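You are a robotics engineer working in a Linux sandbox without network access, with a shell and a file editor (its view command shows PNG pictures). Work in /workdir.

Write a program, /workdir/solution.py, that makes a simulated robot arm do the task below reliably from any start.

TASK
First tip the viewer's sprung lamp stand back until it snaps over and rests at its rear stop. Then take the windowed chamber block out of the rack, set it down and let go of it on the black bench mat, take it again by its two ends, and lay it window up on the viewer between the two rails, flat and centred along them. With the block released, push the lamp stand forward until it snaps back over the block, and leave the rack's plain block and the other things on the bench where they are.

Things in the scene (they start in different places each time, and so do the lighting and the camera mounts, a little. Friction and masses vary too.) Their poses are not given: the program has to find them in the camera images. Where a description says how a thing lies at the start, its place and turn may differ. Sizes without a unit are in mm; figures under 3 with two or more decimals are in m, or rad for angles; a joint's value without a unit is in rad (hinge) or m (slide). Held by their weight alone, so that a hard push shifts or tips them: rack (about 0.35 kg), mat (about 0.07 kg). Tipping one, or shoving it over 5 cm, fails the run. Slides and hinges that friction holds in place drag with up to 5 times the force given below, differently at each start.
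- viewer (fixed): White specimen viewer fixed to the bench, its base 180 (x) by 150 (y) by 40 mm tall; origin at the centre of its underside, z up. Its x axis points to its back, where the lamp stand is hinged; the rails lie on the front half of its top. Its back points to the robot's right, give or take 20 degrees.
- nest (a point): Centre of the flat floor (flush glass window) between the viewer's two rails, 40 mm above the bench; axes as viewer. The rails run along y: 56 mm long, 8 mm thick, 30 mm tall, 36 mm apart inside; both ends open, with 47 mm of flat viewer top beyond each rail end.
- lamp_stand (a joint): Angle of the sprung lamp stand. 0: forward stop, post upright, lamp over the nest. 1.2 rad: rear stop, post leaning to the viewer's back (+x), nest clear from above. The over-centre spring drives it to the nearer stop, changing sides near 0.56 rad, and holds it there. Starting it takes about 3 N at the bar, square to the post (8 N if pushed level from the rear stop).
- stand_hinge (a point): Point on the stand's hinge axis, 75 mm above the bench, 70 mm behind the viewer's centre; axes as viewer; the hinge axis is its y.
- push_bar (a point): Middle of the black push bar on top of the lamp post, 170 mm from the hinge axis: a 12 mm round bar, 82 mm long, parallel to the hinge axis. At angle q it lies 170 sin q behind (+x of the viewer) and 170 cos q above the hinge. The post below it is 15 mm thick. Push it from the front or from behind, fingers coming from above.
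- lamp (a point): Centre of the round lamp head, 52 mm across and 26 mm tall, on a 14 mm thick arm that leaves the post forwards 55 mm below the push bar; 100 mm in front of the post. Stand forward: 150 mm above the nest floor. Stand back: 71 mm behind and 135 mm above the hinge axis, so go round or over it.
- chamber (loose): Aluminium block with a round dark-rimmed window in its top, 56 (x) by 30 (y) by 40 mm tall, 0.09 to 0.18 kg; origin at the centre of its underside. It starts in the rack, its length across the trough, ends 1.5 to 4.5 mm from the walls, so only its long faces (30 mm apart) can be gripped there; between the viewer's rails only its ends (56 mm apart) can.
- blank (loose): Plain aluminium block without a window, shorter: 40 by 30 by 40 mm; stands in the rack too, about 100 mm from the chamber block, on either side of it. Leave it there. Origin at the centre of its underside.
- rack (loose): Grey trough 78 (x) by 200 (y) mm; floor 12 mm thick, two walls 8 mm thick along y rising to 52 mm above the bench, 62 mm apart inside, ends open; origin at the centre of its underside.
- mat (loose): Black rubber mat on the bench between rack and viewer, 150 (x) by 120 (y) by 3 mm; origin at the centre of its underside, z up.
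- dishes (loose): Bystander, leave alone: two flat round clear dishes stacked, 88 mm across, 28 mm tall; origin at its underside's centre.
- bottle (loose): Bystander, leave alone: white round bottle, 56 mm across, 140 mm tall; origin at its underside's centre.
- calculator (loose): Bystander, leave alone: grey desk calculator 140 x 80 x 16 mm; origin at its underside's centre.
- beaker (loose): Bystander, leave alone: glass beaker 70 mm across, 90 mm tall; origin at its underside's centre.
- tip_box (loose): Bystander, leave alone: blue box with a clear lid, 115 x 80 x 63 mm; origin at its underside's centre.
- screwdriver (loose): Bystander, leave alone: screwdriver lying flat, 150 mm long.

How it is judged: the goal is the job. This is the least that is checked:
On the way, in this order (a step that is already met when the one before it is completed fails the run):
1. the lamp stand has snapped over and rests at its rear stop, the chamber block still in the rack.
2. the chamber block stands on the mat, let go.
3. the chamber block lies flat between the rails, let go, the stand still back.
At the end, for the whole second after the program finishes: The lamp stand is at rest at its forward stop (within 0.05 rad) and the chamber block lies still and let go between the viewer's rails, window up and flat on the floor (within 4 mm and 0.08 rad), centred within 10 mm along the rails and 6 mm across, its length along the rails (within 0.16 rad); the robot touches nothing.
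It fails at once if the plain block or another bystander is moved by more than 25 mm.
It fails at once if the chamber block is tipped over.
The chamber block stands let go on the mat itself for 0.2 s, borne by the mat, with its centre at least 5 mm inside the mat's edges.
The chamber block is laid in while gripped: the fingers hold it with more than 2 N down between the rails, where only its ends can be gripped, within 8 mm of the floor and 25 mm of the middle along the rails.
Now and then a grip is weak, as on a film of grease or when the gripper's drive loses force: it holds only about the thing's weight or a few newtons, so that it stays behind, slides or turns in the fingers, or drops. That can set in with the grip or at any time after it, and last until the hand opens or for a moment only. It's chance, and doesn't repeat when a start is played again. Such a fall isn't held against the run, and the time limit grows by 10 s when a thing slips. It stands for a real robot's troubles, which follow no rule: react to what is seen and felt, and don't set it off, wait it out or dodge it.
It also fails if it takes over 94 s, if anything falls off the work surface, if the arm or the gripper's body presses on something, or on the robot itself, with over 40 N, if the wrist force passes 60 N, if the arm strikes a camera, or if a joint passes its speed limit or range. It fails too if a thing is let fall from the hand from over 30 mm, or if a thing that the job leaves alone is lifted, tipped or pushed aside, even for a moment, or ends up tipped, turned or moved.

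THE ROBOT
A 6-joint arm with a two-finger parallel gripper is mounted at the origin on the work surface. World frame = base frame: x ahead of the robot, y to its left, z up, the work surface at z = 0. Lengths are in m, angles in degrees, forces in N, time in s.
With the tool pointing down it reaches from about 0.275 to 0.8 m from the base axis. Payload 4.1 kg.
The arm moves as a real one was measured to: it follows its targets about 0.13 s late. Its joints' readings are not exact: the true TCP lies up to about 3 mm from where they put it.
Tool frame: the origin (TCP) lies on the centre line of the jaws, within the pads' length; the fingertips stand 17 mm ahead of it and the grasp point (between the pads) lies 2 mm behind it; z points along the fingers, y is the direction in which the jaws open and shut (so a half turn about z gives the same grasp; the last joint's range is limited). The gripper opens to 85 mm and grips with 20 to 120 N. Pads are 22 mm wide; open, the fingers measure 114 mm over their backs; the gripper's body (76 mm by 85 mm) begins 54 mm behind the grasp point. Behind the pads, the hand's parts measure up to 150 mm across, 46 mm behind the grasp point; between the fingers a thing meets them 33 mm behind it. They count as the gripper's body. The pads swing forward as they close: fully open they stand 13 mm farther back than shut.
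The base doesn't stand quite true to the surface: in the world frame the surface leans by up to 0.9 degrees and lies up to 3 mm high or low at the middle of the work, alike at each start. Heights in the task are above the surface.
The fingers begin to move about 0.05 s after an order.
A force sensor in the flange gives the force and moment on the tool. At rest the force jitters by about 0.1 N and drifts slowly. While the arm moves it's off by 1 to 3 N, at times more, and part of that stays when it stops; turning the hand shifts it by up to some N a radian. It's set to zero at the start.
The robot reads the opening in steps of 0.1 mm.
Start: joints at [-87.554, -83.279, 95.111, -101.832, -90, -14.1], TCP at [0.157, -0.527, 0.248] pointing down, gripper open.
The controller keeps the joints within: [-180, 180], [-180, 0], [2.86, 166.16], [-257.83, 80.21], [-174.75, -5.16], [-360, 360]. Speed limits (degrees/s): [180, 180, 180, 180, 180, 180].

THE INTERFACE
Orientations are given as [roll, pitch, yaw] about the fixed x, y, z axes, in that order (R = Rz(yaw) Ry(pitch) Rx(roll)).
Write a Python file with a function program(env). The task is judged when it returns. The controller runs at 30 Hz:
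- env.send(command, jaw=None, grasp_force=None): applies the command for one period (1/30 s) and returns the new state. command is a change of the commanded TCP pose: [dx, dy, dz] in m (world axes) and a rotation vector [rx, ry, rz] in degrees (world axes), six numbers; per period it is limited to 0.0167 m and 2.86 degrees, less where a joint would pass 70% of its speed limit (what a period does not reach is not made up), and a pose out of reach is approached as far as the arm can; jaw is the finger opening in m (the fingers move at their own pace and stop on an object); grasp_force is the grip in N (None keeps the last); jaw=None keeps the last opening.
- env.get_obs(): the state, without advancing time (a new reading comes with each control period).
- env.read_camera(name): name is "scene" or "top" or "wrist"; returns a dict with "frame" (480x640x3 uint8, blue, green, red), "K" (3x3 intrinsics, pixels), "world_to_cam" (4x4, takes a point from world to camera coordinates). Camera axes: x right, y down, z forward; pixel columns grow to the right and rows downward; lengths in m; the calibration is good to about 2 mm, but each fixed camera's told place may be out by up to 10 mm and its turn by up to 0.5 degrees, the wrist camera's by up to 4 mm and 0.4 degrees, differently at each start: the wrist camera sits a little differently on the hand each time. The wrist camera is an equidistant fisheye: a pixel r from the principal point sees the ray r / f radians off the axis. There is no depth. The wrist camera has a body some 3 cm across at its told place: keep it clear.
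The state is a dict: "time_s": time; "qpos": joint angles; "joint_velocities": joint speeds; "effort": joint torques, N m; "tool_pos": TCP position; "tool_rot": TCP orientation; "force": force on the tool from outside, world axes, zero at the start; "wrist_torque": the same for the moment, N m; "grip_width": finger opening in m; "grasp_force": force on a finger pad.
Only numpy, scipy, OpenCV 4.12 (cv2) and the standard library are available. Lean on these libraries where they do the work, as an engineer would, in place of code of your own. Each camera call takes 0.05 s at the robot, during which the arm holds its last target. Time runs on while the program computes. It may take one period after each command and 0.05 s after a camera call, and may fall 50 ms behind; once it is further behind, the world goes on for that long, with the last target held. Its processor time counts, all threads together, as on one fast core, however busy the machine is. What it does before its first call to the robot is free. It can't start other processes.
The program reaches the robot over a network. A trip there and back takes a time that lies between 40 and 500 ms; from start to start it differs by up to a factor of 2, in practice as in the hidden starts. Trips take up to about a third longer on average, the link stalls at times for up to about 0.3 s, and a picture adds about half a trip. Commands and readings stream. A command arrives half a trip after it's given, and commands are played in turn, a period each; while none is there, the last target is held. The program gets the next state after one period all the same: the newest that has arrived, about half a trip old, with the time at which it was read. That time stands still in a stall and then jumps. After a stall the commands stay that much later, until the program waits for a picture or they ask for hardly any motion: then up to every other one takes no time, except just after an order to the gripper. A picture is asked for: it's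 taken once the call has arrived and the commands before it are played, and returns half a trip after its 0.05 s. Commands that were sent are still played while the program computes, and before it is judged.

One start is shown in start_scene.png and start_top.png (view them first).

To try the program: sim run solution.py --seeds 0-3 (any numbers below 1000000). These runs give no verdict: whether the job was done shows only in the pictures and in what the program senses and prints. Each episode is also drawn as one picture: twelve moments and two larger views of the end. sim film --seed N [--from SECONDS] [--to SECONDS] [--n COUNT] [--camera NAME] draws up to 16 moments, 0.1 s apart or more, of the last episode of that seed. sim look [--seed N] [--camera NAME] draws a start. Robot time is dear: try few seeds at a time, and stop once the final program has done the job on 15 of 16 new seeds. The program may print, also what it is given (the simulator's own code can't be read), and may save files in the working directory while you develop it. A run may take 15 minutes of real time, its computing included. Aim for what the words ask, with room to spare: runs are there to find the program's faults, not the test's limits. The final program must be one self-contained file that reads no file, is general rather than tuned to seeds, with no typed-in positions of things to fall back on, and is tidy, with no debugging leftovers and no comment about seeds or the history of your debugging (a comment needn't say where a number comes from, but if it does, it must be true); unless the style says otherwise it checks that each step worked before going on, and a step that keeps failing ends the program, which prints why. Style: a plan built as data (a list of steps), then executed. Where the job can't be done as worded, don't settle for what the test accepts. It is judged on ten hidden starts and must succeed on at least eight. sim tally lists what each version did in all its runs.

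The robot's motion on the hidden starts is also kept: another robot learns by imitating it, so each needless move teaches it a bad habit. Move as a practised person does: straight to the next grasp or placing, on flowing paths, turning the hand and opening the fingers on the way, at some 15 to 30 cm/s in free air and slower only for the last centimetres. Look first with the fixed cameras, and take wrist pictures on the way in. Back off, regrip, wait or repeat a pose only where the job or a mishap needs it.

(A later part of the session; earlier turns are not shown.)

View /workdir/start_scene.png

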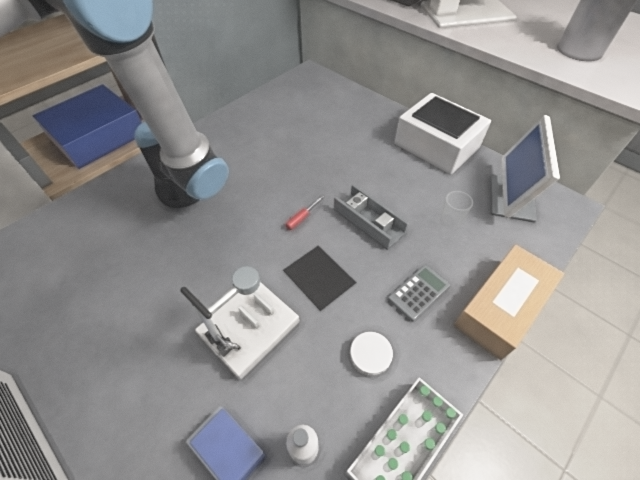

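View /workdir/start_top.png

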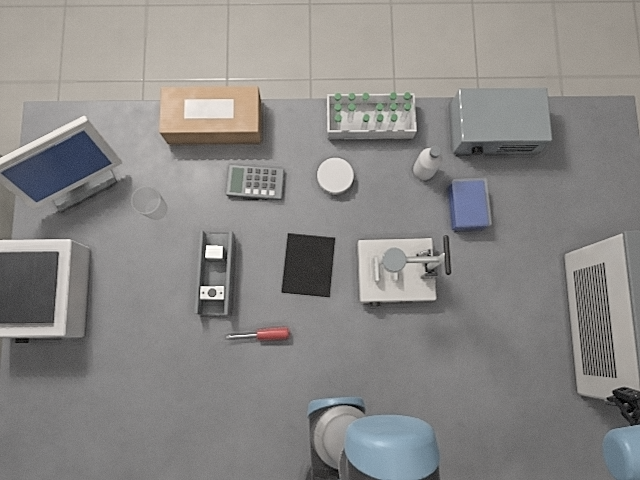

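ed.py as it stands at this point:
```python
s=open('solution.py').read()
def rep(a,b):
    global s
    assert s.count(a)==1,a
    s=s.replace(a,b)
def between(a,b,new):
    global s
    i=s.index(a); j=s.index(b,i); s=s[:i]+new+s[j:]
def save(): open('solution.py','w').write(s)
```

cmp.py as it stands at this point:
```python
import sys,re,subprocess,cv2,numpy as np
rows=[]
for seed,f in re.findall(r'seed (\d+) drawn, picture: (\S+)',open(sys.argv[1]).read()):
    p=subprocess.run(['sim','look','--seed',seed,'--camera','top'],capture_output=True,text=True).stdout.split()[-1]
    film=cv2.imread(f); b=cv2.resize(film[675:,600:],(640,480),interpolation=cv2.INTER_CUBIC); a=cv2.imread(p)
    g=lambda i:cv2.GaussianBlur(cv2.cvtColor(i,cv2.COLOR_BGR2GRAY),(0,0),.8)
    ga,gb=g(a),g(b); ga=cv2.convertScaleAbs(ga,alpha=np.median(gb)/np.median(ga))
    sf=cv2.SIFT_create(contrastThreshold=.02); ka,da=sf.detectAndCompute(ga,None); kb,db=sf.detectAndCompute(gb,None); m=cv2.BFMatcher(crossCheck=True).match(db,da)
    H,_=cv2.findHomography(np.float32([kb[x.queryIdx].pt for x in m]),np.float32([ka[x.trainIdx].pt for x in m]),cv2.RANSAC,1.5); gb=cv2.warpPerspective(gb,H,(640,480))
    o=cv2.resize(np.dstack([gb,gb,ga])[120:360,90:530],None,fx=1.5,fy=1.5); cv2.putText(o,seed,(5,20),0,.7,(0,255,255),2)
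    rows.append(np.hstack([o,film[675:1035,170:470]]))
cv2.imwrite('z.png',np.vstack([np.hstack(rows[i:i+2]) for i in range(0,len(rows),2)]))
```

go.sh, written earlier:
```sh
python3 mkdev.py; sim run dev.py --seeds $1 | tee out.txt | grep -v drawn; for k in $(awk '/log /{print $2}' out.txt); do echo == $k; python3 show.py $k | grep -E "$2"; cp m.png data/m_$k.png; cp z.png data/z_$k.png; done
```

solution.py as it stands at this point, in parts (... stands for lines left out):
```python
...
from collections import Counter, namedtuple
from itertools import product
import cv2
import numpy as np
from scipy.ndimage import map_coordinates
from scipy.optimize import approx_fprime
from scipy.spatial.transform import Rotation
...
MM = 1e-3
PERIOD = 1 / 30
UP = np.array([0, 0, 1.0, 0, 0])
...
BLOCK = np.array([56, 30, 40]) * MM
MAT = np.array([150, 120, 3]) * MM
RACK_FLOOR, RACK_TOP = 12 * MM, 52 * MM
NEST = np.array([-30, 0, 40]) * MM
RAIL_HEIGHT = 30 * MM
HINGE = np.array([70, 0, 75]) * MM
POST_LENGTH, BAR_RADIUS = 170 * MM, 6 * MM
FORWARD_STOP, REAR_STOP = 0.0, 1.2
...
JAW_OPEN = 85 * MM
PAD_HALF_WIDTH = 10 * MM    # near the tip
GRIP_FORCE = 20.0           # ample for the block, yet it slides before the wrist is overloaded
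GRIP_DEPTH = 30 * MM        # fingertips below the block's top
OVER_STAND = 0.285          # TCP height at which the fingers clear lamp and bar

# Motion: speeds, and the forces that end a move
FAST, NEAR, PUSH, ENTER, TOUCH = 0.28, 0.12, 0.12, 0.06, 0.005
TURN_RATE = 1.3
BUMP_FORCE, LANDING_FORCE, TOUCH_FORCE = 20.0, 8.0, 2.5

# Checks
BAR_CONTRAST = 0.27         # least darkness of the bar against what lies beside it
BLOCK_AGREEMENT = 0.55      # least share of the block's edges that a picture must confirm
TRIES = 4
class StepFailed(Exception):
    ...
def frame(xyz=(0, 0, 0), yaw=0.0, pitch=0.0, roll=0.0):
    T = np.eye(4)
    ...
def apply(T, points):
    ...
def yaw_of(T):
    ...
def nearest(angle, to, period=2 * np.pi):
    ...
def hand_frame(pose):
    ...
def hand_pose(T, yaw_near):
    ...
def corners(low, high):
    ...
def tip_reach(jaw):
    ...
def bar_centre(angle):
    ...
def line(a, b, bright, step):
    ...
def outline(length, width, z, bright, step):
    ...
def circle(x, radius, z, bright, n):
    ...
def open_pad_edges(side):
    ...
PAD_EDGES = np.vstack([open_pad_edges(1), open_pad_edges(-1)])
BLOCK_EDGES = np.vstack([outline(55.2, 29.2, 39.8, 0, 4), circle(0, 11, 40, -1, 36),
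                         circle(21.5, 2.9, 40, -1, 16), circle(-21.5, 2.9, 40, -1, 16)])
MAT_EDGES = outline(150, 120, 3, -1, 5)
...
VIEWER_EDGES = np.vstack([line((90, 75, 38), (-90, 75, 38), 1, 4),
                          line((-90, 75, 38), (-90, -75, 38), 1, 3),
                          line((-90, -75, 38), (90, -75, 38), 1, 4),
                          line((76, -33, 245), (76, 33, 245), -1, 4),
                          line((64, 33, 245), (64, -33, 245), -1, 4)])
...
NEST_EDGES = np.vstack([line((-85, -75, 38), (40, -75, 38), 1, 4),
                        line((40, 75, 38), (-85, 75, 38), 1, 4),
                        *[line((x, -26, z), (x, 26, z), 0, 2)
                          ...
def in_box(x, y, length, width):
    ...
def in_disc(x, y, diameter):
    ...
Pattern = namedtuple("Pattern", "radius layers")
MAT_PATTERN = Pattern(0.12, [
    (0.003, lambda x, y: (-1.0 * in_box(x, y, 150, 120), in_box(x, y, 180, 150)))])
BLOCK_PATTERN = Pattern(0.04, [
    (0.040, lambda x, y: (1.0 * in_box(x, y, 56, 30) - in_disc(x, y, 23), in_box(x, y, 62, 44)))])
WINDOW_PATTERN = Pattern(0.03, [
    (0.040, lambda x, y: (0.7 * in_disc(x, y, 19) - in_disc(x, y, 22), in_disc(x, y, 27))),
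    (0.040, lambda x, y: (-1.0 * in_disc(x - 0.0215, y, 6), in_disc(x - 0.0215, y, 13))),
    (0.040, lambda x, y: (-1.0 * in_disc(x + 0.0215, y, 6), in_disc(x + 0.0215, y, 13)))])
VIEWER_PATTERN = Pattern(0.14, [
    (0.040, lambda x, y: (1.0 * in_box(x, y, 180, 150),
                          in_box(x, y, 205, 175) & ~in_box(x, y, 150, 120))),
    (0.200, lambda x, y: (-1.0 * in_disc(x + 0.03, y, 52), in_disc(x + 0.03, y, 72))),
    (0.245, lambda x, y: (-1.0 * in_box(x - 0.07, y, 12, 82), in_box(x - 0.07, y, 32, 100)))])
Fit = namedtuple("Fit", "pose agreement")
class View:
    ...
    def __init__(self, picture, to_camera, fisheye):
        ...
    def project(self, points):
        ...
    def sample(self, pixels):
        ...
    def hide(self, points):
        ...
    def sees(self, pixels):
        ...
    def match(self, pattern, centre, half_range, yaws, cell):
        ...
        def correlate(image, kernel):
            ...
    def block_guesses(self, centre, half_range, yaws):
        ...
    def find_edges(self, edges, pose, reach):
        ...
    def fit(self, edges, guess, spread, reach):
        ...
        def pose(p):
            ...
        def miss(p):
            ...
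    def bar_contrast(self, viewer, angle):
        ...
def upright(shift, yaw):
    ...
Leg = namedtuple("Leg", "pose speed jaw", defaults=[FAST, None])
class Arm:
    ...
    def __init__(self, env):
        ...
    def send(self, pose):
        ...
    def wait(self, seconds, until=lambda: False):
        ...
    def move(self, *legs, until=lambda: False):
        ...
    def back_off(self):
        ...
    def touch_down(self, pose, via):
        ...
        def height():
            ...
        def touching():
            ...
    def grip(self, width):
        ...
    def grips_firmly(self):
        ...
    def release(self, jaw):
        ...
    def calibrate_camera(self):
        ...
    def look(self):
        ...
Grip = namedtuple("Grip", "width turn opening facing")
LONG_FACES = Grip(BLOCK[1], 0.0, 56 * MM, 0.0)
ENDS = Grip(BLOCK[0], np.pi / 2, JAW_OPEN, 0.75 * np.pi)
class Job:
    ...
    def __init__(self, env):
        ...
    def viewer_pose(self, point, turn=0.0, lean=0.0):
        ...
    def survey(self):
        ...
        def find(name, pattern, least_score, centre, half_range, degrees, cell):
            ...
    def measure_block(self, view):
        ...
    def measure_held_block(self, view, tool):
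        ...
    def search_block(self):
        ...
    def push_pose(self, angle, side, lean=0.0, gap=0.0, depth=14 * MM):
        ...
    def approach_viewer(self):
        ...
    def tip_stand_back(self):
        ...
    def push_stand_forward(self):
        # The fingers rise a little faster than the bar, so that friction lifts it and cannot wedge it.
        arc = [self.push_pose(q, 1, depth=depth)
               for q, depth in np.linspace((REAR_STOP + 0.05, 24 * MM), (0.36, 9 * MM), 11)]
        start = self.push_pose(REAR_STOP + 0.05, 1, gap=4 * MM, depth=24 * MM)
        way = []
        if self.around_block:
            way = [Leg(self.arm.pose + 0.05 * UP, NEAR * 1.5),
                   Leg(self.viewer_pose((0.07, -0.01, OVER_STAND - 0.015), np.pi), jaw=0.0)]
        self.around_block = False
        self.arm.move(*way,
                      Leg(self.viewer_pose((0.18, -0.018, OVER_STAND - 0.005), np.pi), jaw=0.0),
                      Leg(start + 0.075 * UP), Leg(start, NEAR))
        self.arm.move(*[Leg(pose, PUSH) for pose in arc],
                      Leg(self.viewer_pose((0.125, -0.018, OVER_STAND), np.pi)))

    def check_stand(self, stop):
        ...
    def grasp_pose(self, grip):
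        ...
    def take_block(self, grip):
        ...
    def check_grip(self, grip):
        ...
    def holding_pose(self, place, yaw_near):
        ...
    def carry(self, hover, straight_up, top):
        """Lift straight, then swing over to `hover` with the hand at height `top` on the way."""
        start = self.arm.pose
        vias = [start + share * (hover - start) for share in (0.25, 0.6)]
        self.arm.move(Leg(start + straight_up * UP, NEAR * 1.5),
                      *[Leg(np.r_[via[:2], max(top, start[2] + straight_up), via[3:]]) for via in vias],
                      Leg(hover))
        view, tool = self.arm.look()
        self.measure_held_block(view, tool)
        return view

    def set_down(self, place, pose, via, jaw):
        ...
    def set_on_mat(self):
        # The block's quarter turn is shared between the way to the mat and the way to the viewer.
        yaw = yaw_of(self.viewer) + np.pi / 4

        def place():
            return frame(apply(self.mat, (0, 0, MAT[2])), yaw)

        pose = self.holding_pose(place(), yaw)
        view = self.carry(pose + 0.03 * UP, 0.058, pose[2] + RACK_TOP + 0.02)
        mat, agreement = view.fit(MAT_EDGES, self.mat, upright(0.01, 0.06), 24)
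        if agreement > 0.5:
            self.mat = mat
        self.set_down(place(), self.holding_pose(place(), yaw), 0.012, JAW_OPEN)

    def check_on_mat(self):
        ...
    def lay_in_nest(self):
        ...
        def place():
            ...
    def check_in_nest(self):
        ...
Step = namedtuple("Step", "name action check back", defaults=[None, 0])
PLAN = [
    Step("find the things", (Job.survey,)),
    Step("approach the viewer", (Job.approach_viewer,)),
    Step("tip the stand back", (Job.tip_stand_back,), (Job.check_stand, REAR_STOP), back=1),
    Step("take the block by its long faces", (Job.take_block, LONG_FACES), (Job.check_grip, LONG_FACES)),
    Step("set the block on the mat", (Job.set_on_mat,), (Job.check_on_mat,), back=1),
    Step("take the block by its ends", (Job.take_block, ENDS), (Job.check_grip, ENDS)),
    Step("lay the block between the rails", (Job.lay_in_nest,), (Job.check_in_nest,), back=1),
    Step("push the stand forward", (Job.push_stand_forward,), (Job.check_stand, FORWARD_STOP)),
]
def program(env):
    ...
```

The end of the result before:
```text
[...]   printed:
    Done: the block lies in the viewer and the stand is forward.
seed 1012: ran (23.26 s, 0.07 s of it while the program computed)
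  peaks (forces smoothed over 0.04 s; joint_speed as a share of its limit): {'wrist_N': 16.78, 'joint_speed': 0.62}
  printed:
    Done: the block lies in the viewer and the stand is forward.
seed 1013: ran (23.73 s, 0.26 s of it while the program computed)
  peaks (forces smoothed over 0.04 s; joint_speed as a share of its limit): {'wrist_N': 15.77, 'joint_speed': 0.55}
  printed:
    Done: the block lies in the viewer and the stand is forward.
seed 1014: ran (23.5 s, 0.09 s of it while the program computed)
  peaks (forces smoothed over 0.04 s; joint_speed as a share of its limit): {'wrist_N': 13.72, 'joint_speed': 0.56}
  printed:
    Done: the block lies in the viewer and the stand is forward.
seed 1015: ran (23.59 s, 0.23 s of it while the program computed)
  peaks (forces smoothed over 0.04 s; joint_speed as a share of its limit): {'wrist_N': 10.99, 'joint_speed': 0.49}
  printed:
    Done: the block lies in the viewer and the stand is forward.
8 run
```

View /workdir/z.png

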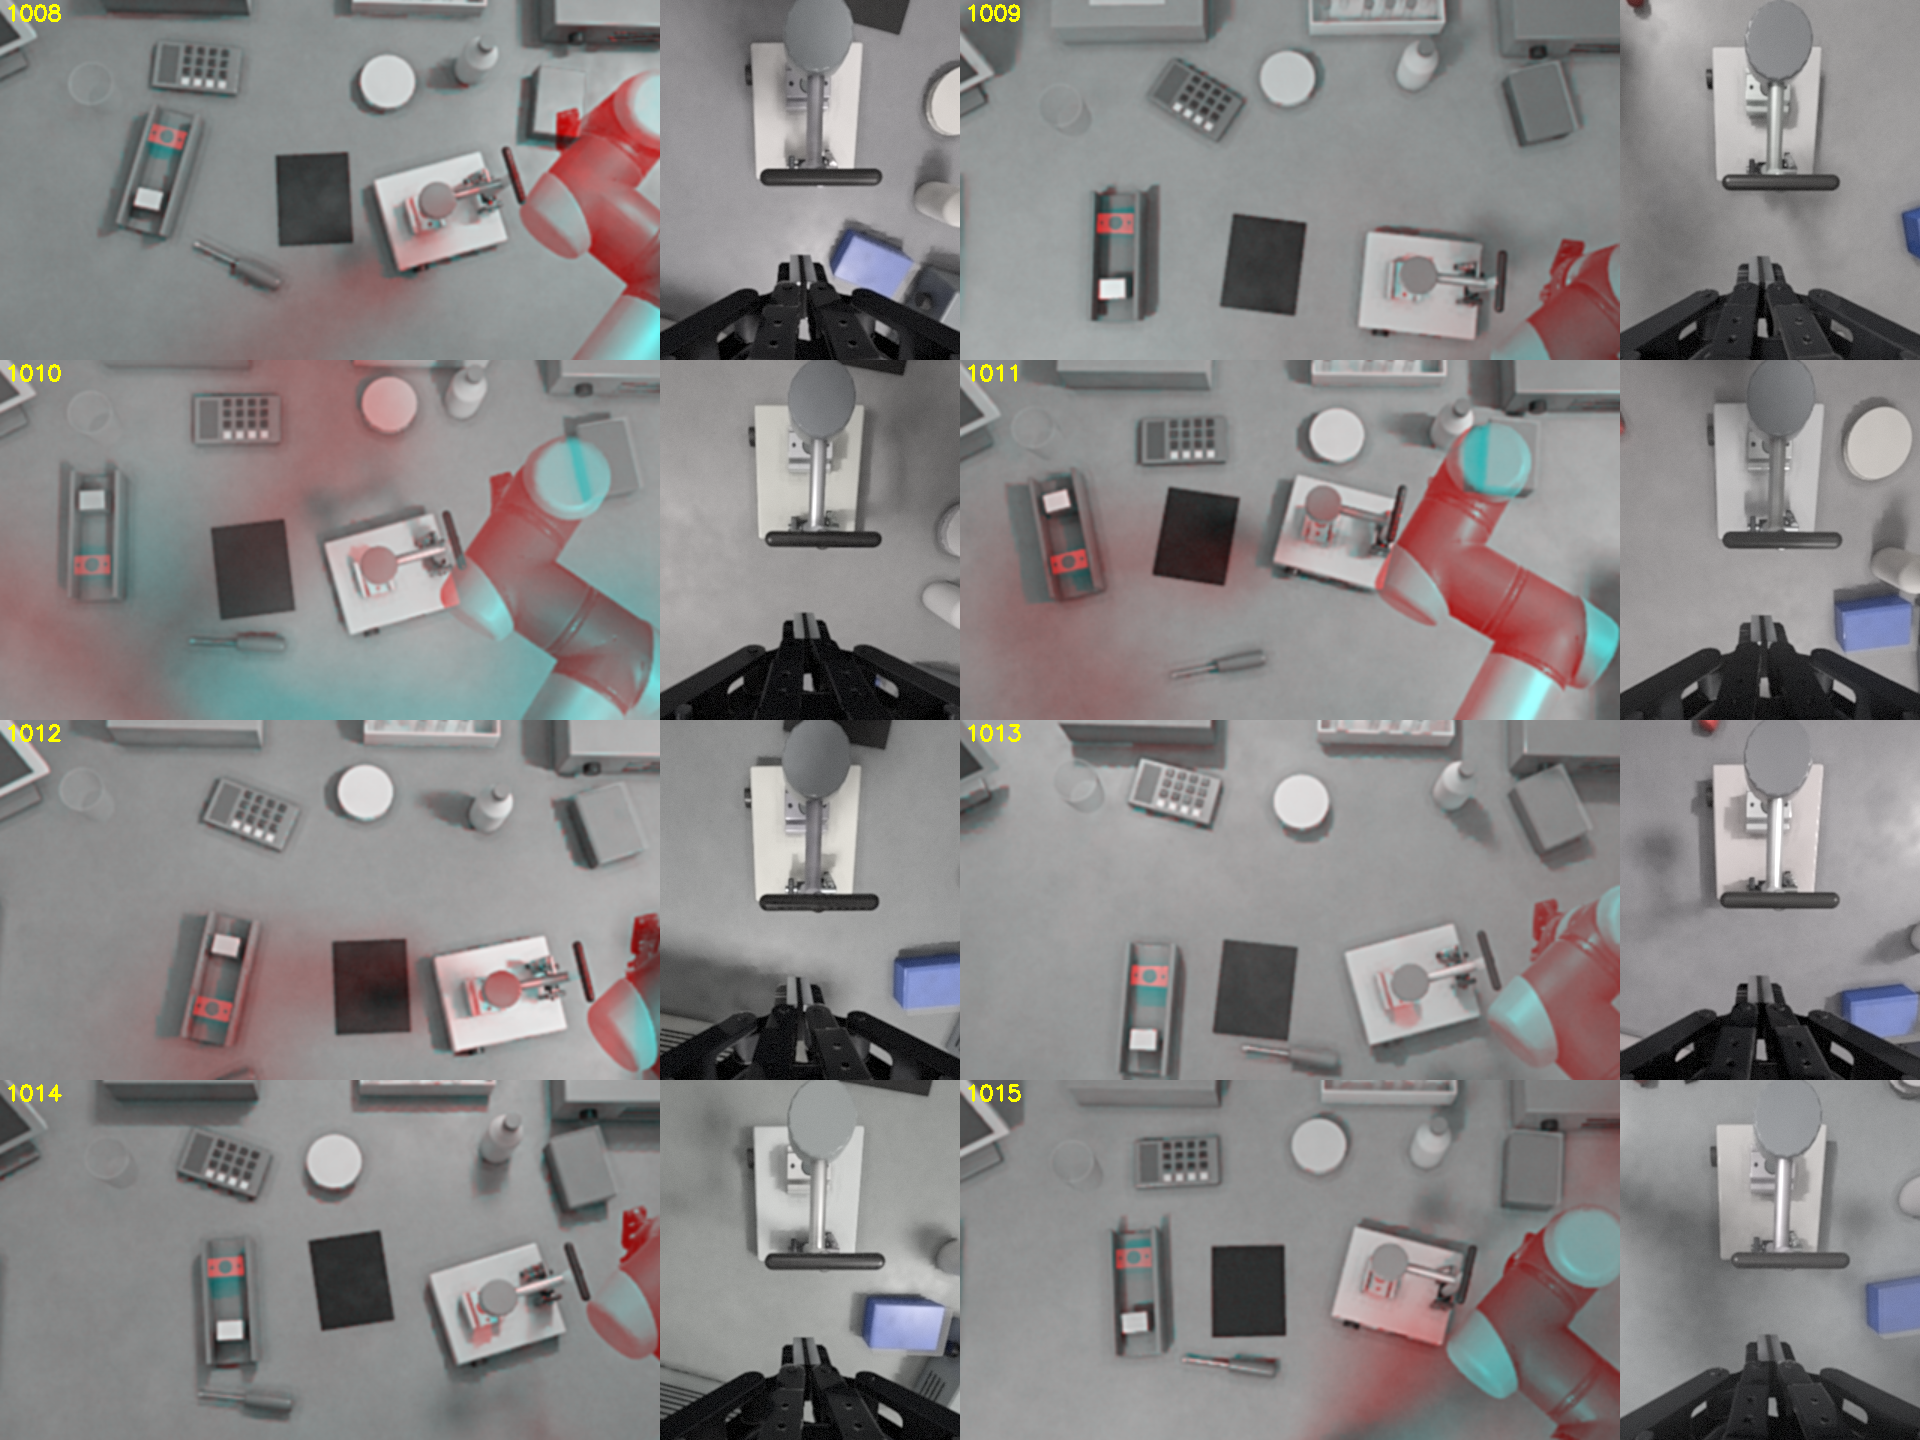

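```bash
cd /workdir; sim tally; grep -n -i -E "seed|pickle|open\(|debug" solution.py; mkdir -p scratch; mv cap.py cmp.py dev.py devtail.py ed.py explore.py go.sh mkdev.py proto*.py show.py stage.py t?.py t10.py vis.py *.txt m.png z*.png data old scratch/; rm -rf __pycache__; ls
```

```text
version 1, cap.py: 2 runs, on seeds 0-1; peak wrist force 0 N, highest fall 0 mm, largest shift of a thing to be left alone 0 mm
version 2, explore.py: 2 runs, on seeds 0-1; peak wrist force 1 N, highest fall 0 mm, largest shift of a thing to be left alone 0 mm
version 3, cap.py: 4 runs, on seeds 3,9,24,38; peak wrist force 0 N, highest fall 0 mm, largest shift of a thing to be left alone 0 mm
version 4, dev.py: 1 runs, on seeds 0; peak wrist force 68 N, highest fall 0 mm, largest shift of a thing to be left alone 0 mm
version 5, dev.py: 1 runs, on seeds 0; peak wrist force 60 N, highest fall 0 mm, largest shift of a thing to be left alone 2 mm
version 6, dev.py: 1 runs, on seeds 0; peak wrist force 22 N, highest fall 0 mm, largest shift of a thing to be left alone 3 mm
version 7, dev.py: 4 runs, on seeds 1-4; peak wrist force 31 N, highest fall 0 mm, largest shift of a thing to be left alone 0 mm
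version 8, dev.py: 6 runs, on seeds 1,4-6,24,38; peak wrist force 38 N, highest fall 0 mm, largest shift of a thing to be left alone 0 mm
version 9, stage.py: 2 runs, on seeds 7,24; peak wrist force 26 N, highest fall 0 mm, largest shift of a thing to be left alone 2 mm
version 10, solution.py as it stands: 16 runs, on seeds 1000-1015; peak wrist force 33 N, highest fall 1 mm, largest shift of a thing to be left alone 2 mm
pics
scratch
solution.py
start_scene.png
start_top.png
```

```bash
cd /workdir/scratch; python3 - <<'E'
import pickle,glob,numpy as np
np.set_printoptions(precision=1,suppress=True,linewidth=200)
for f in ['data/a0.pkl']+sorted(glob.glob('old/run_*')+glob.glob('data/run_*')):
    L=pickle.load(open(f,'rb')); ev=[e for e in L['ev'] if e[0]=='check_grip']
    if not ev: continue
    if f.startswith('data/run'): ev=ev[1:]
    tr=L['tr'][ev[0][2]:ev[0][2]+40]; P=np.array([o['tool_pos'] for o,_,_ in tr])*1e3; P-=P[0]; Y=np.array([o['tool_rot'][2] for o,_,_ in tr]); n=P[:,2].argmax()
    lat=np.linalg.norm(P[:n,:2],axis=1)
    print(f,'lateral',np.interp([30,35,40,43,46,50],P[:n,2],lat),'yaw',np.interp([40,46],P[:n,2],Y[:n]-Y[0]))
    if '6533' in f or 'a0' in f:
        for (o,_,_),p in list(zip(tr,P))[6:24]: print('   ',p,o['force'],round(o['grasp_force']))
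E
```

```text
data/a0.pkl lateral [0.6 1.1 2.2 3.4 4.9 8. ] yaw [0.3 0.7]
    [-0.1 -0.   0.1] [ 2.  -0.6 -0.6] 40
    [-0.2 -0.1  0.2] [ 0.9 -0.8 -1.4] 40
    [-0.3 -0.1  0.8] [ 0.6 -0.1 -2.9] 40
    [-0.4 -0.1  1.9] [ 0.5  0.3 -2.9] 40
    [-0.5 -0.1  3.2] [-0.2  0.6 -2.6] 40
    [-0.5 -0.2  5.7] [ 1.   0.5 -2.6] 40
    [-0.5 -0.2 10. ] [ 0.8  0.2 -1.9] 40
    [-0.4 -0.2 14.3] [ 0.1 -0.1 -2.4] 40
    [-0.4 -0.2 19.2] [ 0.4  0.8 -2.9] 40
    [-0.3 -0.2 24.5] [ 0.5  1.1 -3.5] 40
    [-0.3 -0.5 30. ] [-1.1  1.4 -2.7] 40
    [-0.4 -1.  35.5] [-0.5  3.5 -4.3] 40
    [-0.7 -2.2 40.8] [ 0.7  3.8 -1.9] 40
    [-1.1 -4.5 45.7] [ 0.8  3.  -1.8] 40
    [-1.8 -7.8 50.1] [ 1.1  1.3 -1.3] 40
    [ -2.6 -12.4  53.9] [ 1.1  2.9 -2.6] 40
    [ -3.8 -18.1  57.1] [ 0.3  2.6 -1.1] 40
    [ -5.1 -24.9  59.8] [-0.9  2.5 -1.5] 40
data/run_22711.pkl lateral [0.5 1.  2.2 3.6 5.3 9.3] yaw [0.7 1.5]
data/run_4338.pkl lateral [0.5 1.1 2.3 3.7 5.3 9.2] yaw [0.3 0.7]
old/run_19120.pkl lateral [0.5 1.  2.  3.1 4.9 8.4] yaw [0.6 1.5]
old/run_22936.pkl lateral [0.4 1.  2.2 3.4 5.  8.9] yaw [0.7 1.5]
old/run_22994.pkl lateral [0.4 1.  2.3 3.6 5.4 9.5] yaw [0.4 1. ]
old/run_25457.pkl lateral [0.7 1.6 2.5 3.5 5.  8.1] yaw [0.4 0.7]
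old/run_28718.pkl lateral [0.4 1.  2.2 3.4 5.1 8.6] yaw [0.6 1.4]
old/run_32812.pkl lateral [0.5 1.1 2.2 3.3 4.9 8.1] yaw [0.5 1.1]
old/run_46653.pkl lateral [0.5 1.  2.2 3.2 4.9 7.9] yaw [0.6 1.4]
old/run_6533.pkl lateral [0.6 1.1 2.2 3.3 4.9 8.3] yaw [0.3 0.7]
    [-0.1 -0.1  0.1] [ 0.3 -0.3 -1.7] 24
    [-0.2 -0.1  0.3] [ 0.4 -0.4 -2.1] 24
    [-0.3 -0.1  1. ] [ 0.5 -0.1 -2.5] 24
    [-0.4 -0.1  2.4] [ 1.3  0.5 -2.9] 24
    [-0.4 -0.1  4.4] [ 0.9  0.3 -2.1] 24
    [-0.5 -0.1  6.5] [ 0.1  0.1 -2.8] 24
    [-0.4 -0.2 11. ] [ 0.6  0.4 -3.1] 24
    [-0.4 -0.2 15.5] [ 0.2  0.3 -3.3] 20
    [-0.3 -0.2 20.5] [-0.6  1.  -3.3] 12
    [-0.3 -0.2 25.9] [-0.3  1.5 -3.2] 11
    [-0.3 -0.5 31.4] [ 0.7  2.3 -2.3] 28
    [-0.4 -1.3 36.9] [ 1.3  3.3 -2.3] 28
    [-0.7 -2.7 42. ] [ 2.6  3.  -4.2] 28
    [-1.2 -5.2 46.8] [ 1.4  2.9 -2. ] 28
    [-1.9 -8.9 50.9] [ 0.5  3.1 -1.1] 28
    [ -2.9 -13.7  54.5] [-0.5  2.3 -1.1] 28
    [ -4.1 -19.7  57.4] [-1.5  2.1 -0.9] 28
    [ -5.5 -26.8  59.8] [-0.3  0.8 -1.3] 28
```

```bash
cd /workdir; cp scratch/ed.py .; python3 - <<'E'
from ed import *
rep("Leg(start + straight_up * UP, NEAR * 1.5)","Leg(start + straight_up * UP, LIFT)")
rep("Leg(self.arm.pose + 0.05 * UP, NEAR * 1.5)","Leg(self.arm.pose + 0.05 * UP, LIFT)")
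rep("FAST, NEAR, PUSH, ENTER, TOUCH = 0.28, 0.12,","FAST, LIFT, NEAR, PUSH, ENTER, TOUCH = 0.28, 0.16, 0.12,")
rep("""        view = self.carry(pose + 0.03 * UP, 0.058, pose[2] + RACK_TOP + 0.02)
""","""        # The lift starts to curve some 30 mm before its end; by then the block must clear the walls.
        view = self.carry(pose + 0.03 * UP, RACK_TOP - RACK_FLOOR + 0.03, pose[2] + RACK_TOP + 0.02)
""")
save()
E
rm -rf ed.py __pycache__; sim run solution.py --seeds 0 | grep -v drawn; sim tally | tail -1
```

```text
seed 0: ran (25.22 s, 0.29 s of it while the program computed)
  peaks (forces smoothed over 0.04 s; joint_speed as a share of its limit): {'wrist_N': 23.0, 'joint_speed': 0.5}
  printed:
    Done: the block lies in the viewer and the stand is forward.
1 run
version 11, solution.py as it stands: 1 runs, on seeds 0; peak wrist force 23 N, highest fall 0 mm, largest shift of a thing to be left alone 0 mm
```

```bash
cd /workdir/scratch; cd ..; sim run solution.py --seeds 2000-2007 | tee scratch/f3.txt | grep -v -E "drawn|printed"; sim tally | tail -1; cd scratch; python3 cmp.py f3.txt
```

View /workdir/scratch/z.png

```text
seed 2000: ran (25.24 s, 0.32 s of it while the program computed)
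  peaks (forces smoothed over 0.04 s; joint_speed as a share of its limit): {'wrist_N': 14.73, 'joint_speed': 0.53}
    Done: the block lies in the viewer and the stand is forward.
seed 2001: ran (25.16 s, 0.2 s of it while the program computed)
  peaks (forces smoothed over 0.04 s; joint_speed as a share of its limit): {'wrist_N': 20.43, 'joint_speed': 0.6}
    Done: the block lies in the viewer and the stand is forward.
seed 2002: ran (27.78 s, 0.52 s of it while the program computed)
  peaks (forces smoothed over 0.04 s; joint_speed as a share of its limit): {'wrist_N': 17.45, 'joint_speed': 0.57}
    'lay the block between the rails' failed: the block slipped out of the fingers. Trying again.
    Done: the block lies in the viewer and the stand is forward.
seed 2003: ran (24.87 s, 0.1 s of it while the program computed)
  peaks (forces smoothed over 0.04 s; joint_speed as a share of its limit): {'wrist_N': 34.18, 'joint_speed': 0.59}
    Done: the block lies in the viewer and the stand is forward.
seed 2004: ran (24.48 s, 0.23 s of it while the program computed)
  peaks (forces smoothed over 0.04 s; joint_speed as a share of its limit): {'wrist_N': 17.3, 'joint_speed': 0.55}
    Done: the block lies in the viewer and the stand is forward.
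seed 2005: ran (24.61 s, 0.23 s of it while the program computed)
  peaks (forces smoothed over 0.04 s; joint_speed as a share of its limit): {'wrist_N': 17.86, 'joint_speed': 0.53}
    Done: the block lies in the viewer and the stand is forward.
seed 2006: ran (24.5 s, 0.25 s of it while the program computed)
  peaks (forces smoothed over 0.04 s; joint_speed as a share of its limit): {'wrist_N': 15.13, 'joint_speed': 0.51}
    Done: the block lies in the viewer and the stand is forward.
seed 2007: ran (24.35 s, 0.14 s of it while the program computed)
  peaks (forces smoothed over 0.04 s; joint_speed as a share of its limit): {'wrist_N': 28.4, 'joint_speed': 0.58}
    Done: the block lies in the viewer and the stand is forward.
8 run
version 11, solution.py as it stands: 9 runs, on seeds 0,2000-2007; peak wrist force 34 N, highest fall 0 mm, largest shift of a thing to be left alone 0 mm
```

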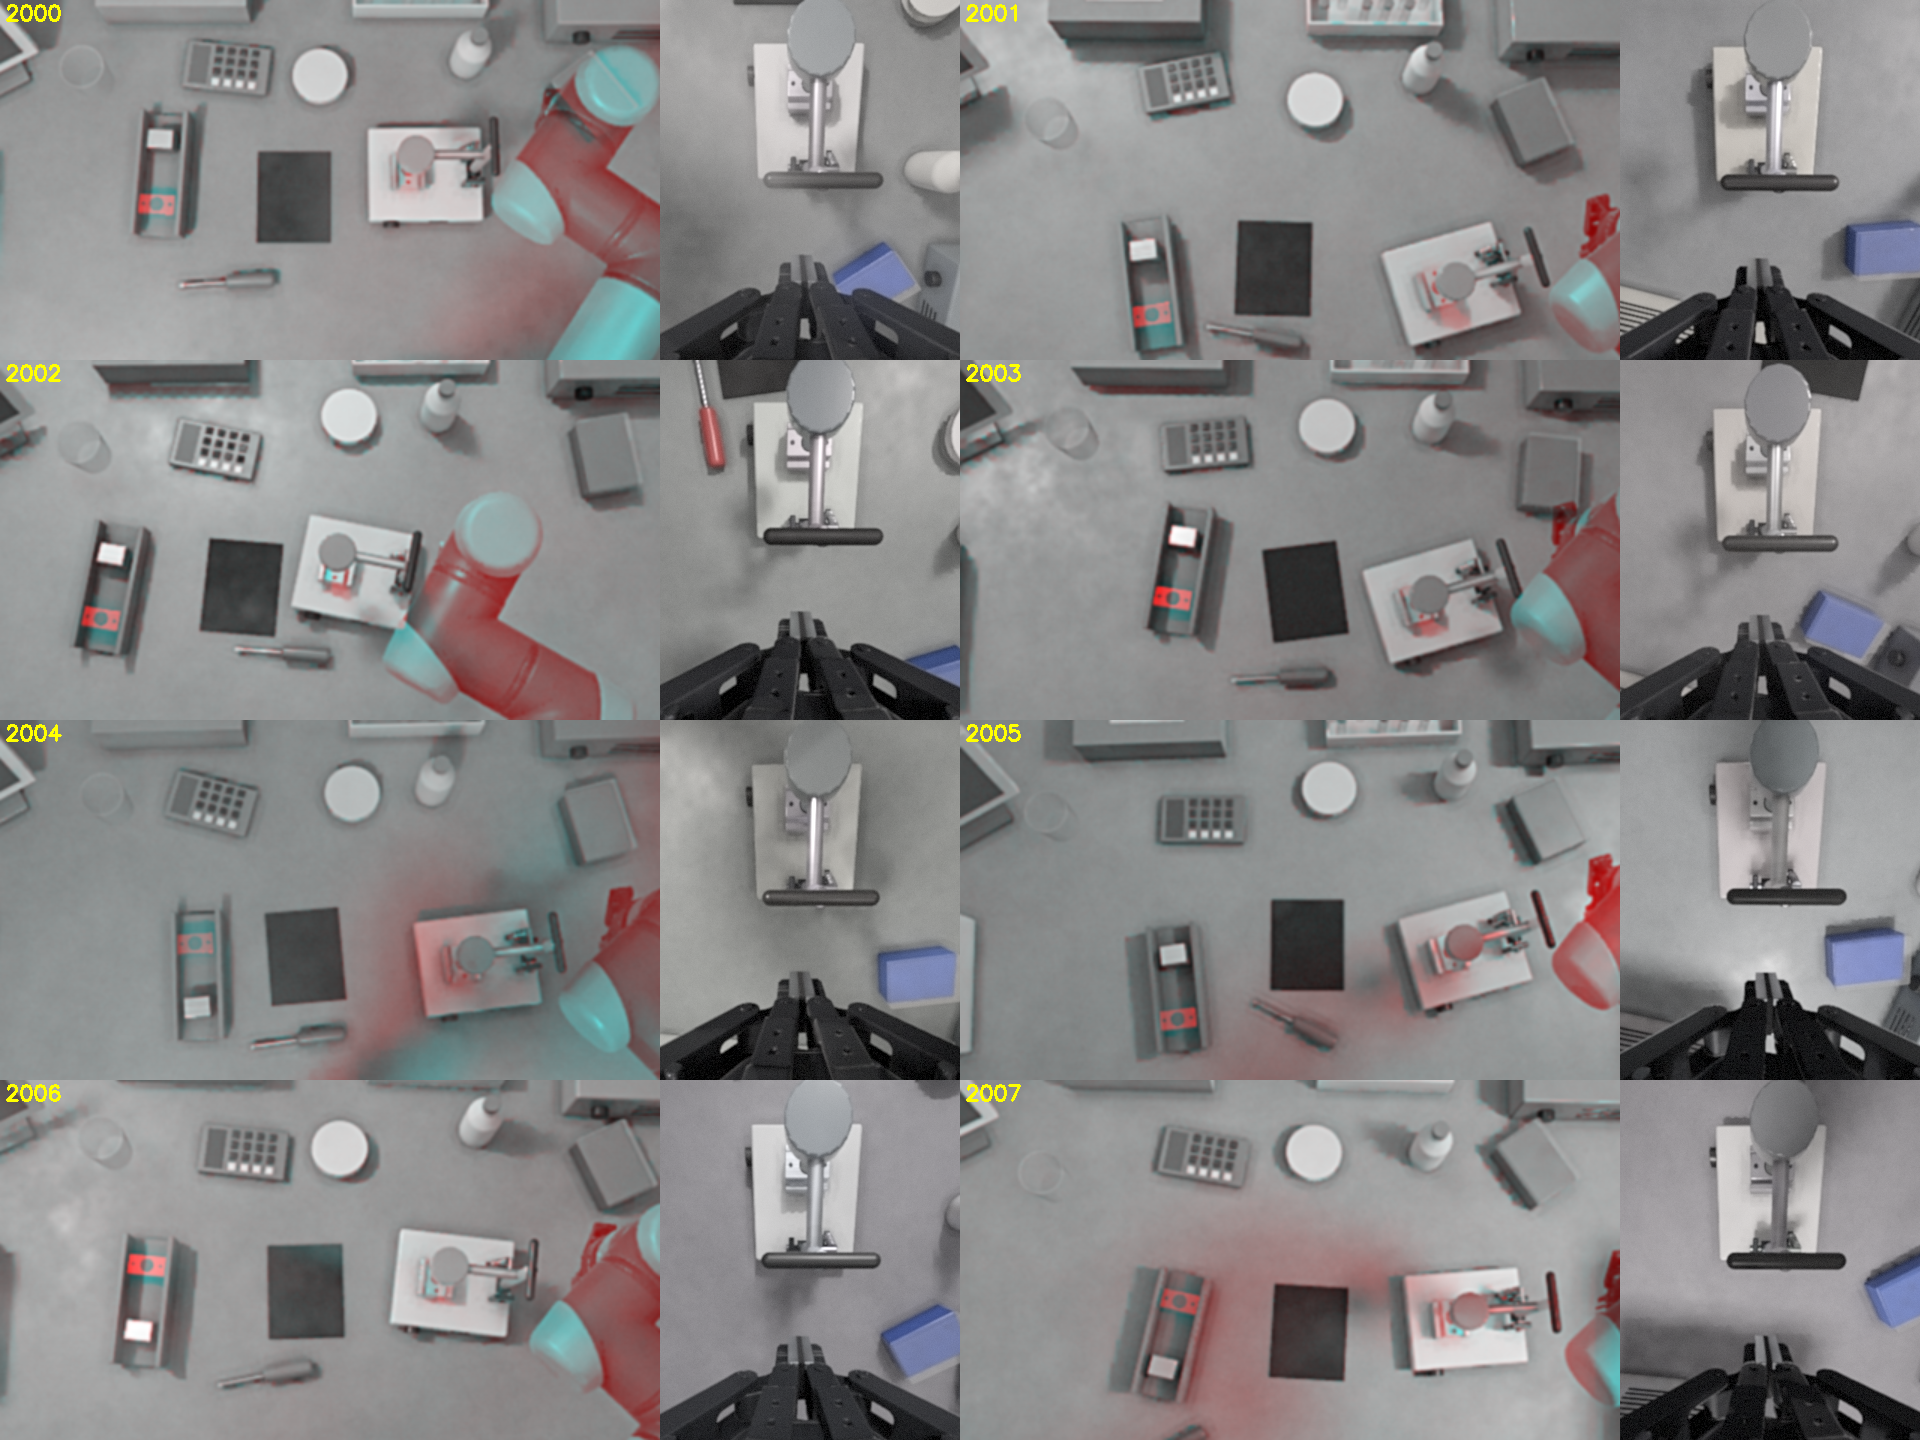

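```bash
cd /workdir; sim run solution.py --seeds 2008-2015 | tee scratch/f4.txt | grep -v -E "drawn|printed"; sim tally | tail -1; cd scratch; python3 cmp.py f4.txt
```

View /workdir/scratch/z.png

```text
seed 2008: ran (24.8 s, 0.15 s of it while the program computed)
  peaks (forces smoothed over 0.04 s; joint_speed as a share of its limit): {'wrist_N': 34.72, 'joint_speed': 0.52}
    Done: the block lies in the viewer and the stand is forward.
seed 2009: ran (24.07 s, 0.06 s of it while the program computed)
  peaks (forces smoothed over 0.04 s; joint_speed as a share of its limit): {'wrist_N': 22.25, 'joint_speed': 0.59}
    Done: the block lies in the viewer and the stand is forward.
seed 2010: ran (23.79 s, 0.2 s of it while the program computed)
  peaks (forces smoothed over 0.04 s; joint_speed as a share of its limit): {'wrist_N': 21.95, 'joint_speed': 0.52}
    Done: the block lies in the viewer and the stand is forward.
seed 2011: ran (24.22 s, 0.15 s of it while the program computed)
  peaks (forces smoothed over 0.04 s; joint_speed as a share of its limit): {'wrist_N': 11.74, 'joint_speed': 0.49}
    Done: the block lies in the viewer and the stand is forward.
seed 2012: ran (23.84 s, 0.12 s of it while the program computed)
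  peaks (forces smoothed over 0.04 s; joint_speed as a share of its limit): {'wrist_N': 16.91, 'joint_speed': 0.45}
    Done: the block lies in the viewer and the stand is forward.
seed 2013: ran (25.55 s, 0.13 s of it while the program computed)
  peaks (forces smoothed over 0.04 s; joint_speed as a share of its limit): {'wrist_N': 14.0, 'joint_speed': 0.48}
    Done: the block lies in the viewer and the stand is forward.
seed 2014: ran (24.59 s, 0.08 s of it while the program computed)
  peaks (forces smoothed over 0.04 s; joint_speed as a share of its limit): {'wrist_N': 13.78, 'joint_speed': 0.52}
    Done: the block lies in the viewer and the stand is forward.
seed 2015: ran (24.53 s, 0.14 s of it while the program computed)
  peaks (forces smoothed over 0.04 s; joint_speed as a share of its limit): {'wrist_N': 14.31, 'joint_speed': 0.58}
    Done: the block lies in the viewer and the stand is forward.
8 run
version 11, solution.py as it stands: 17 runs, on seeds 0,2000-2015; peak wrist force 35 N, highest fall 0 mm, largest shift of a thing to be left alone 0 mm
```

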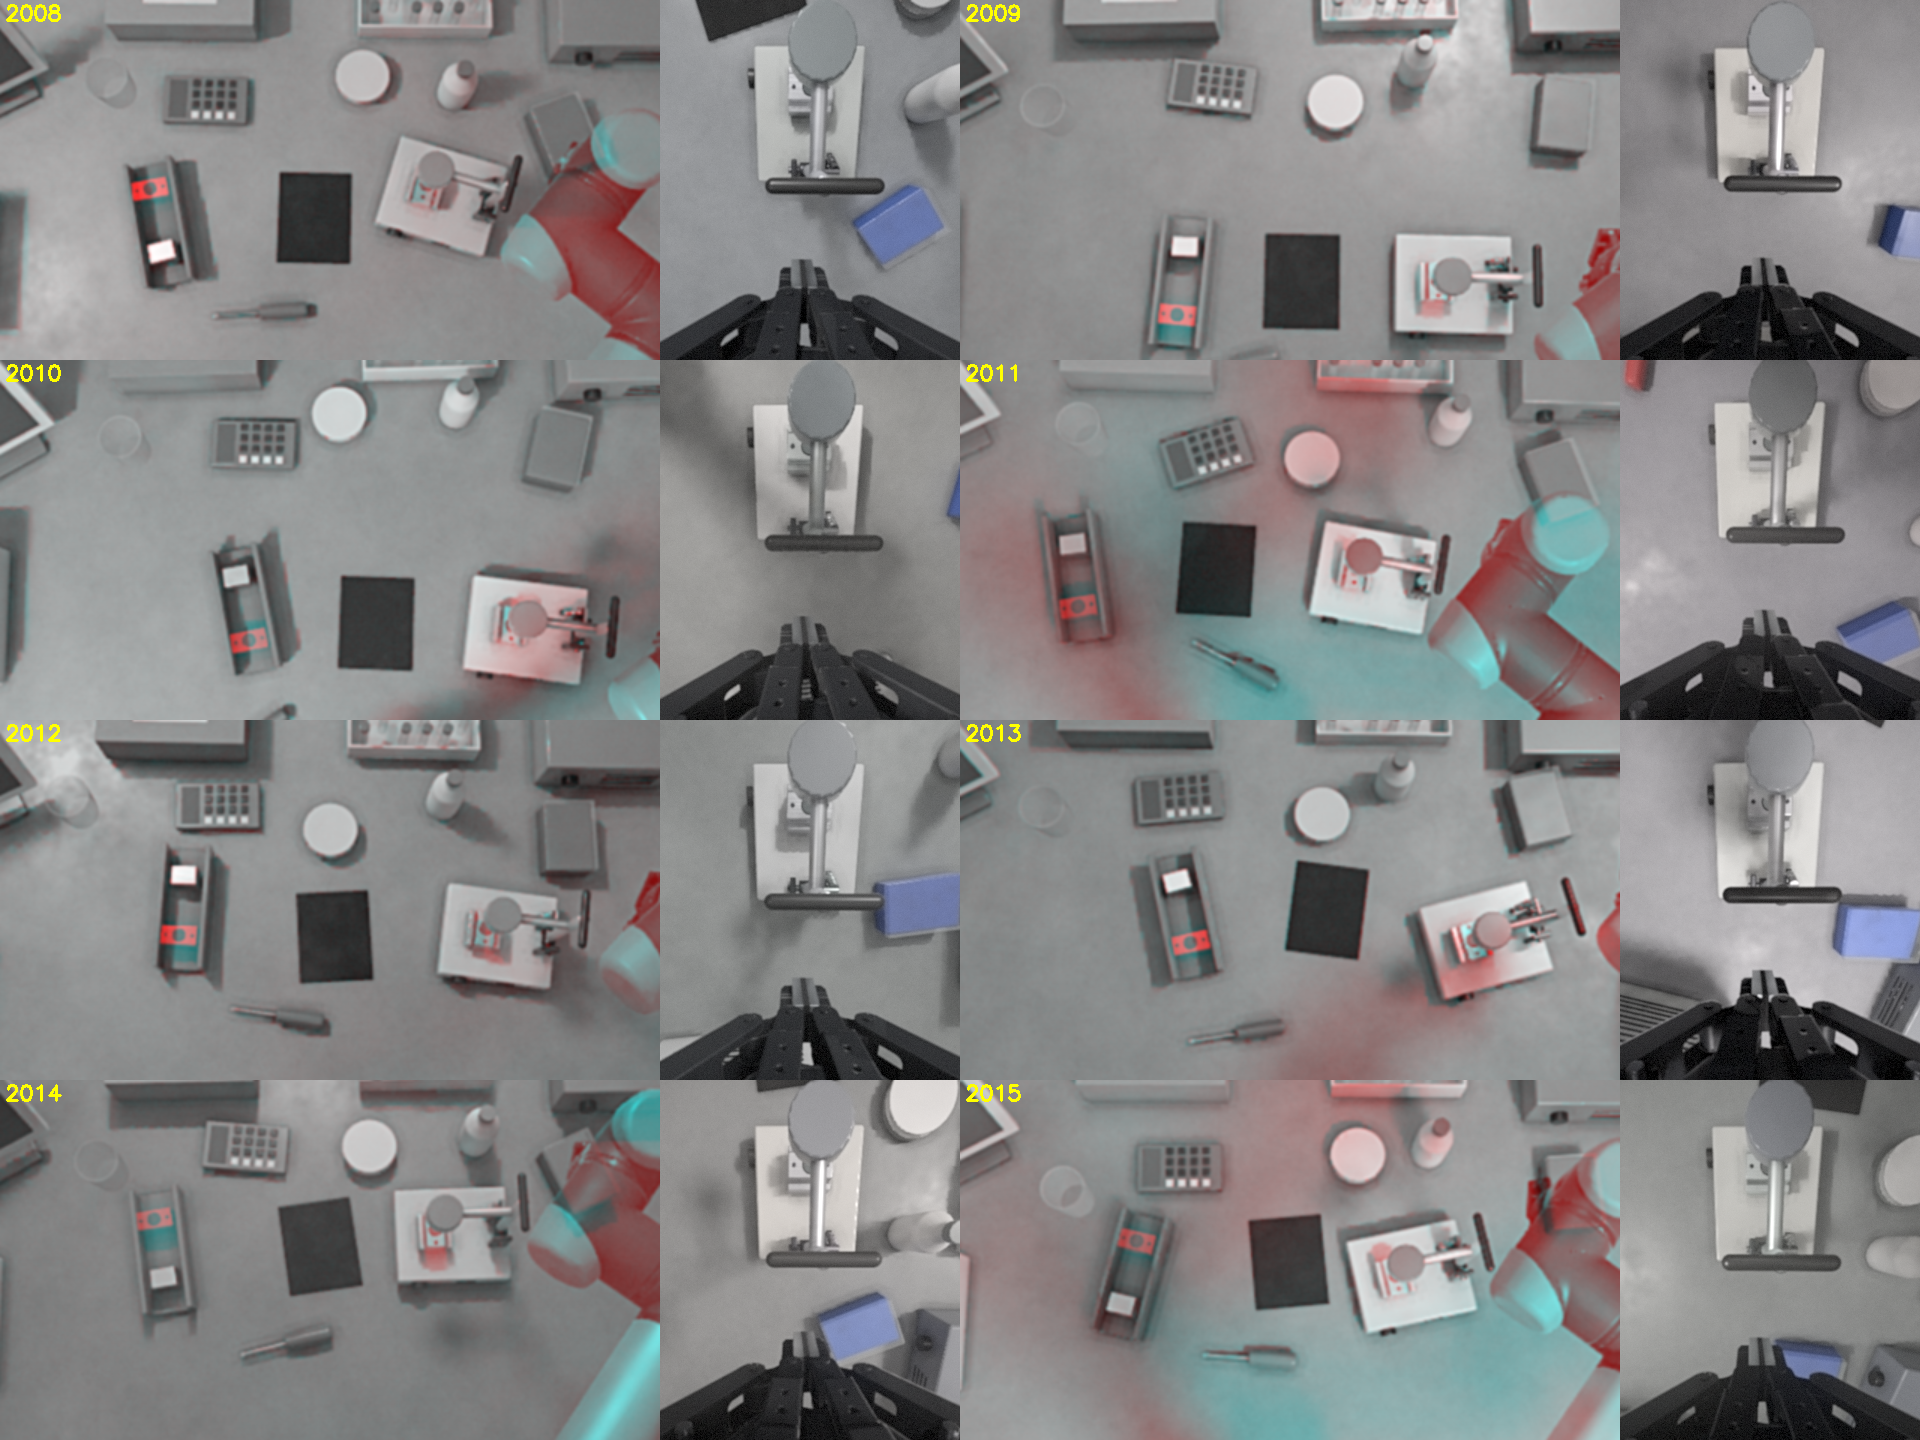

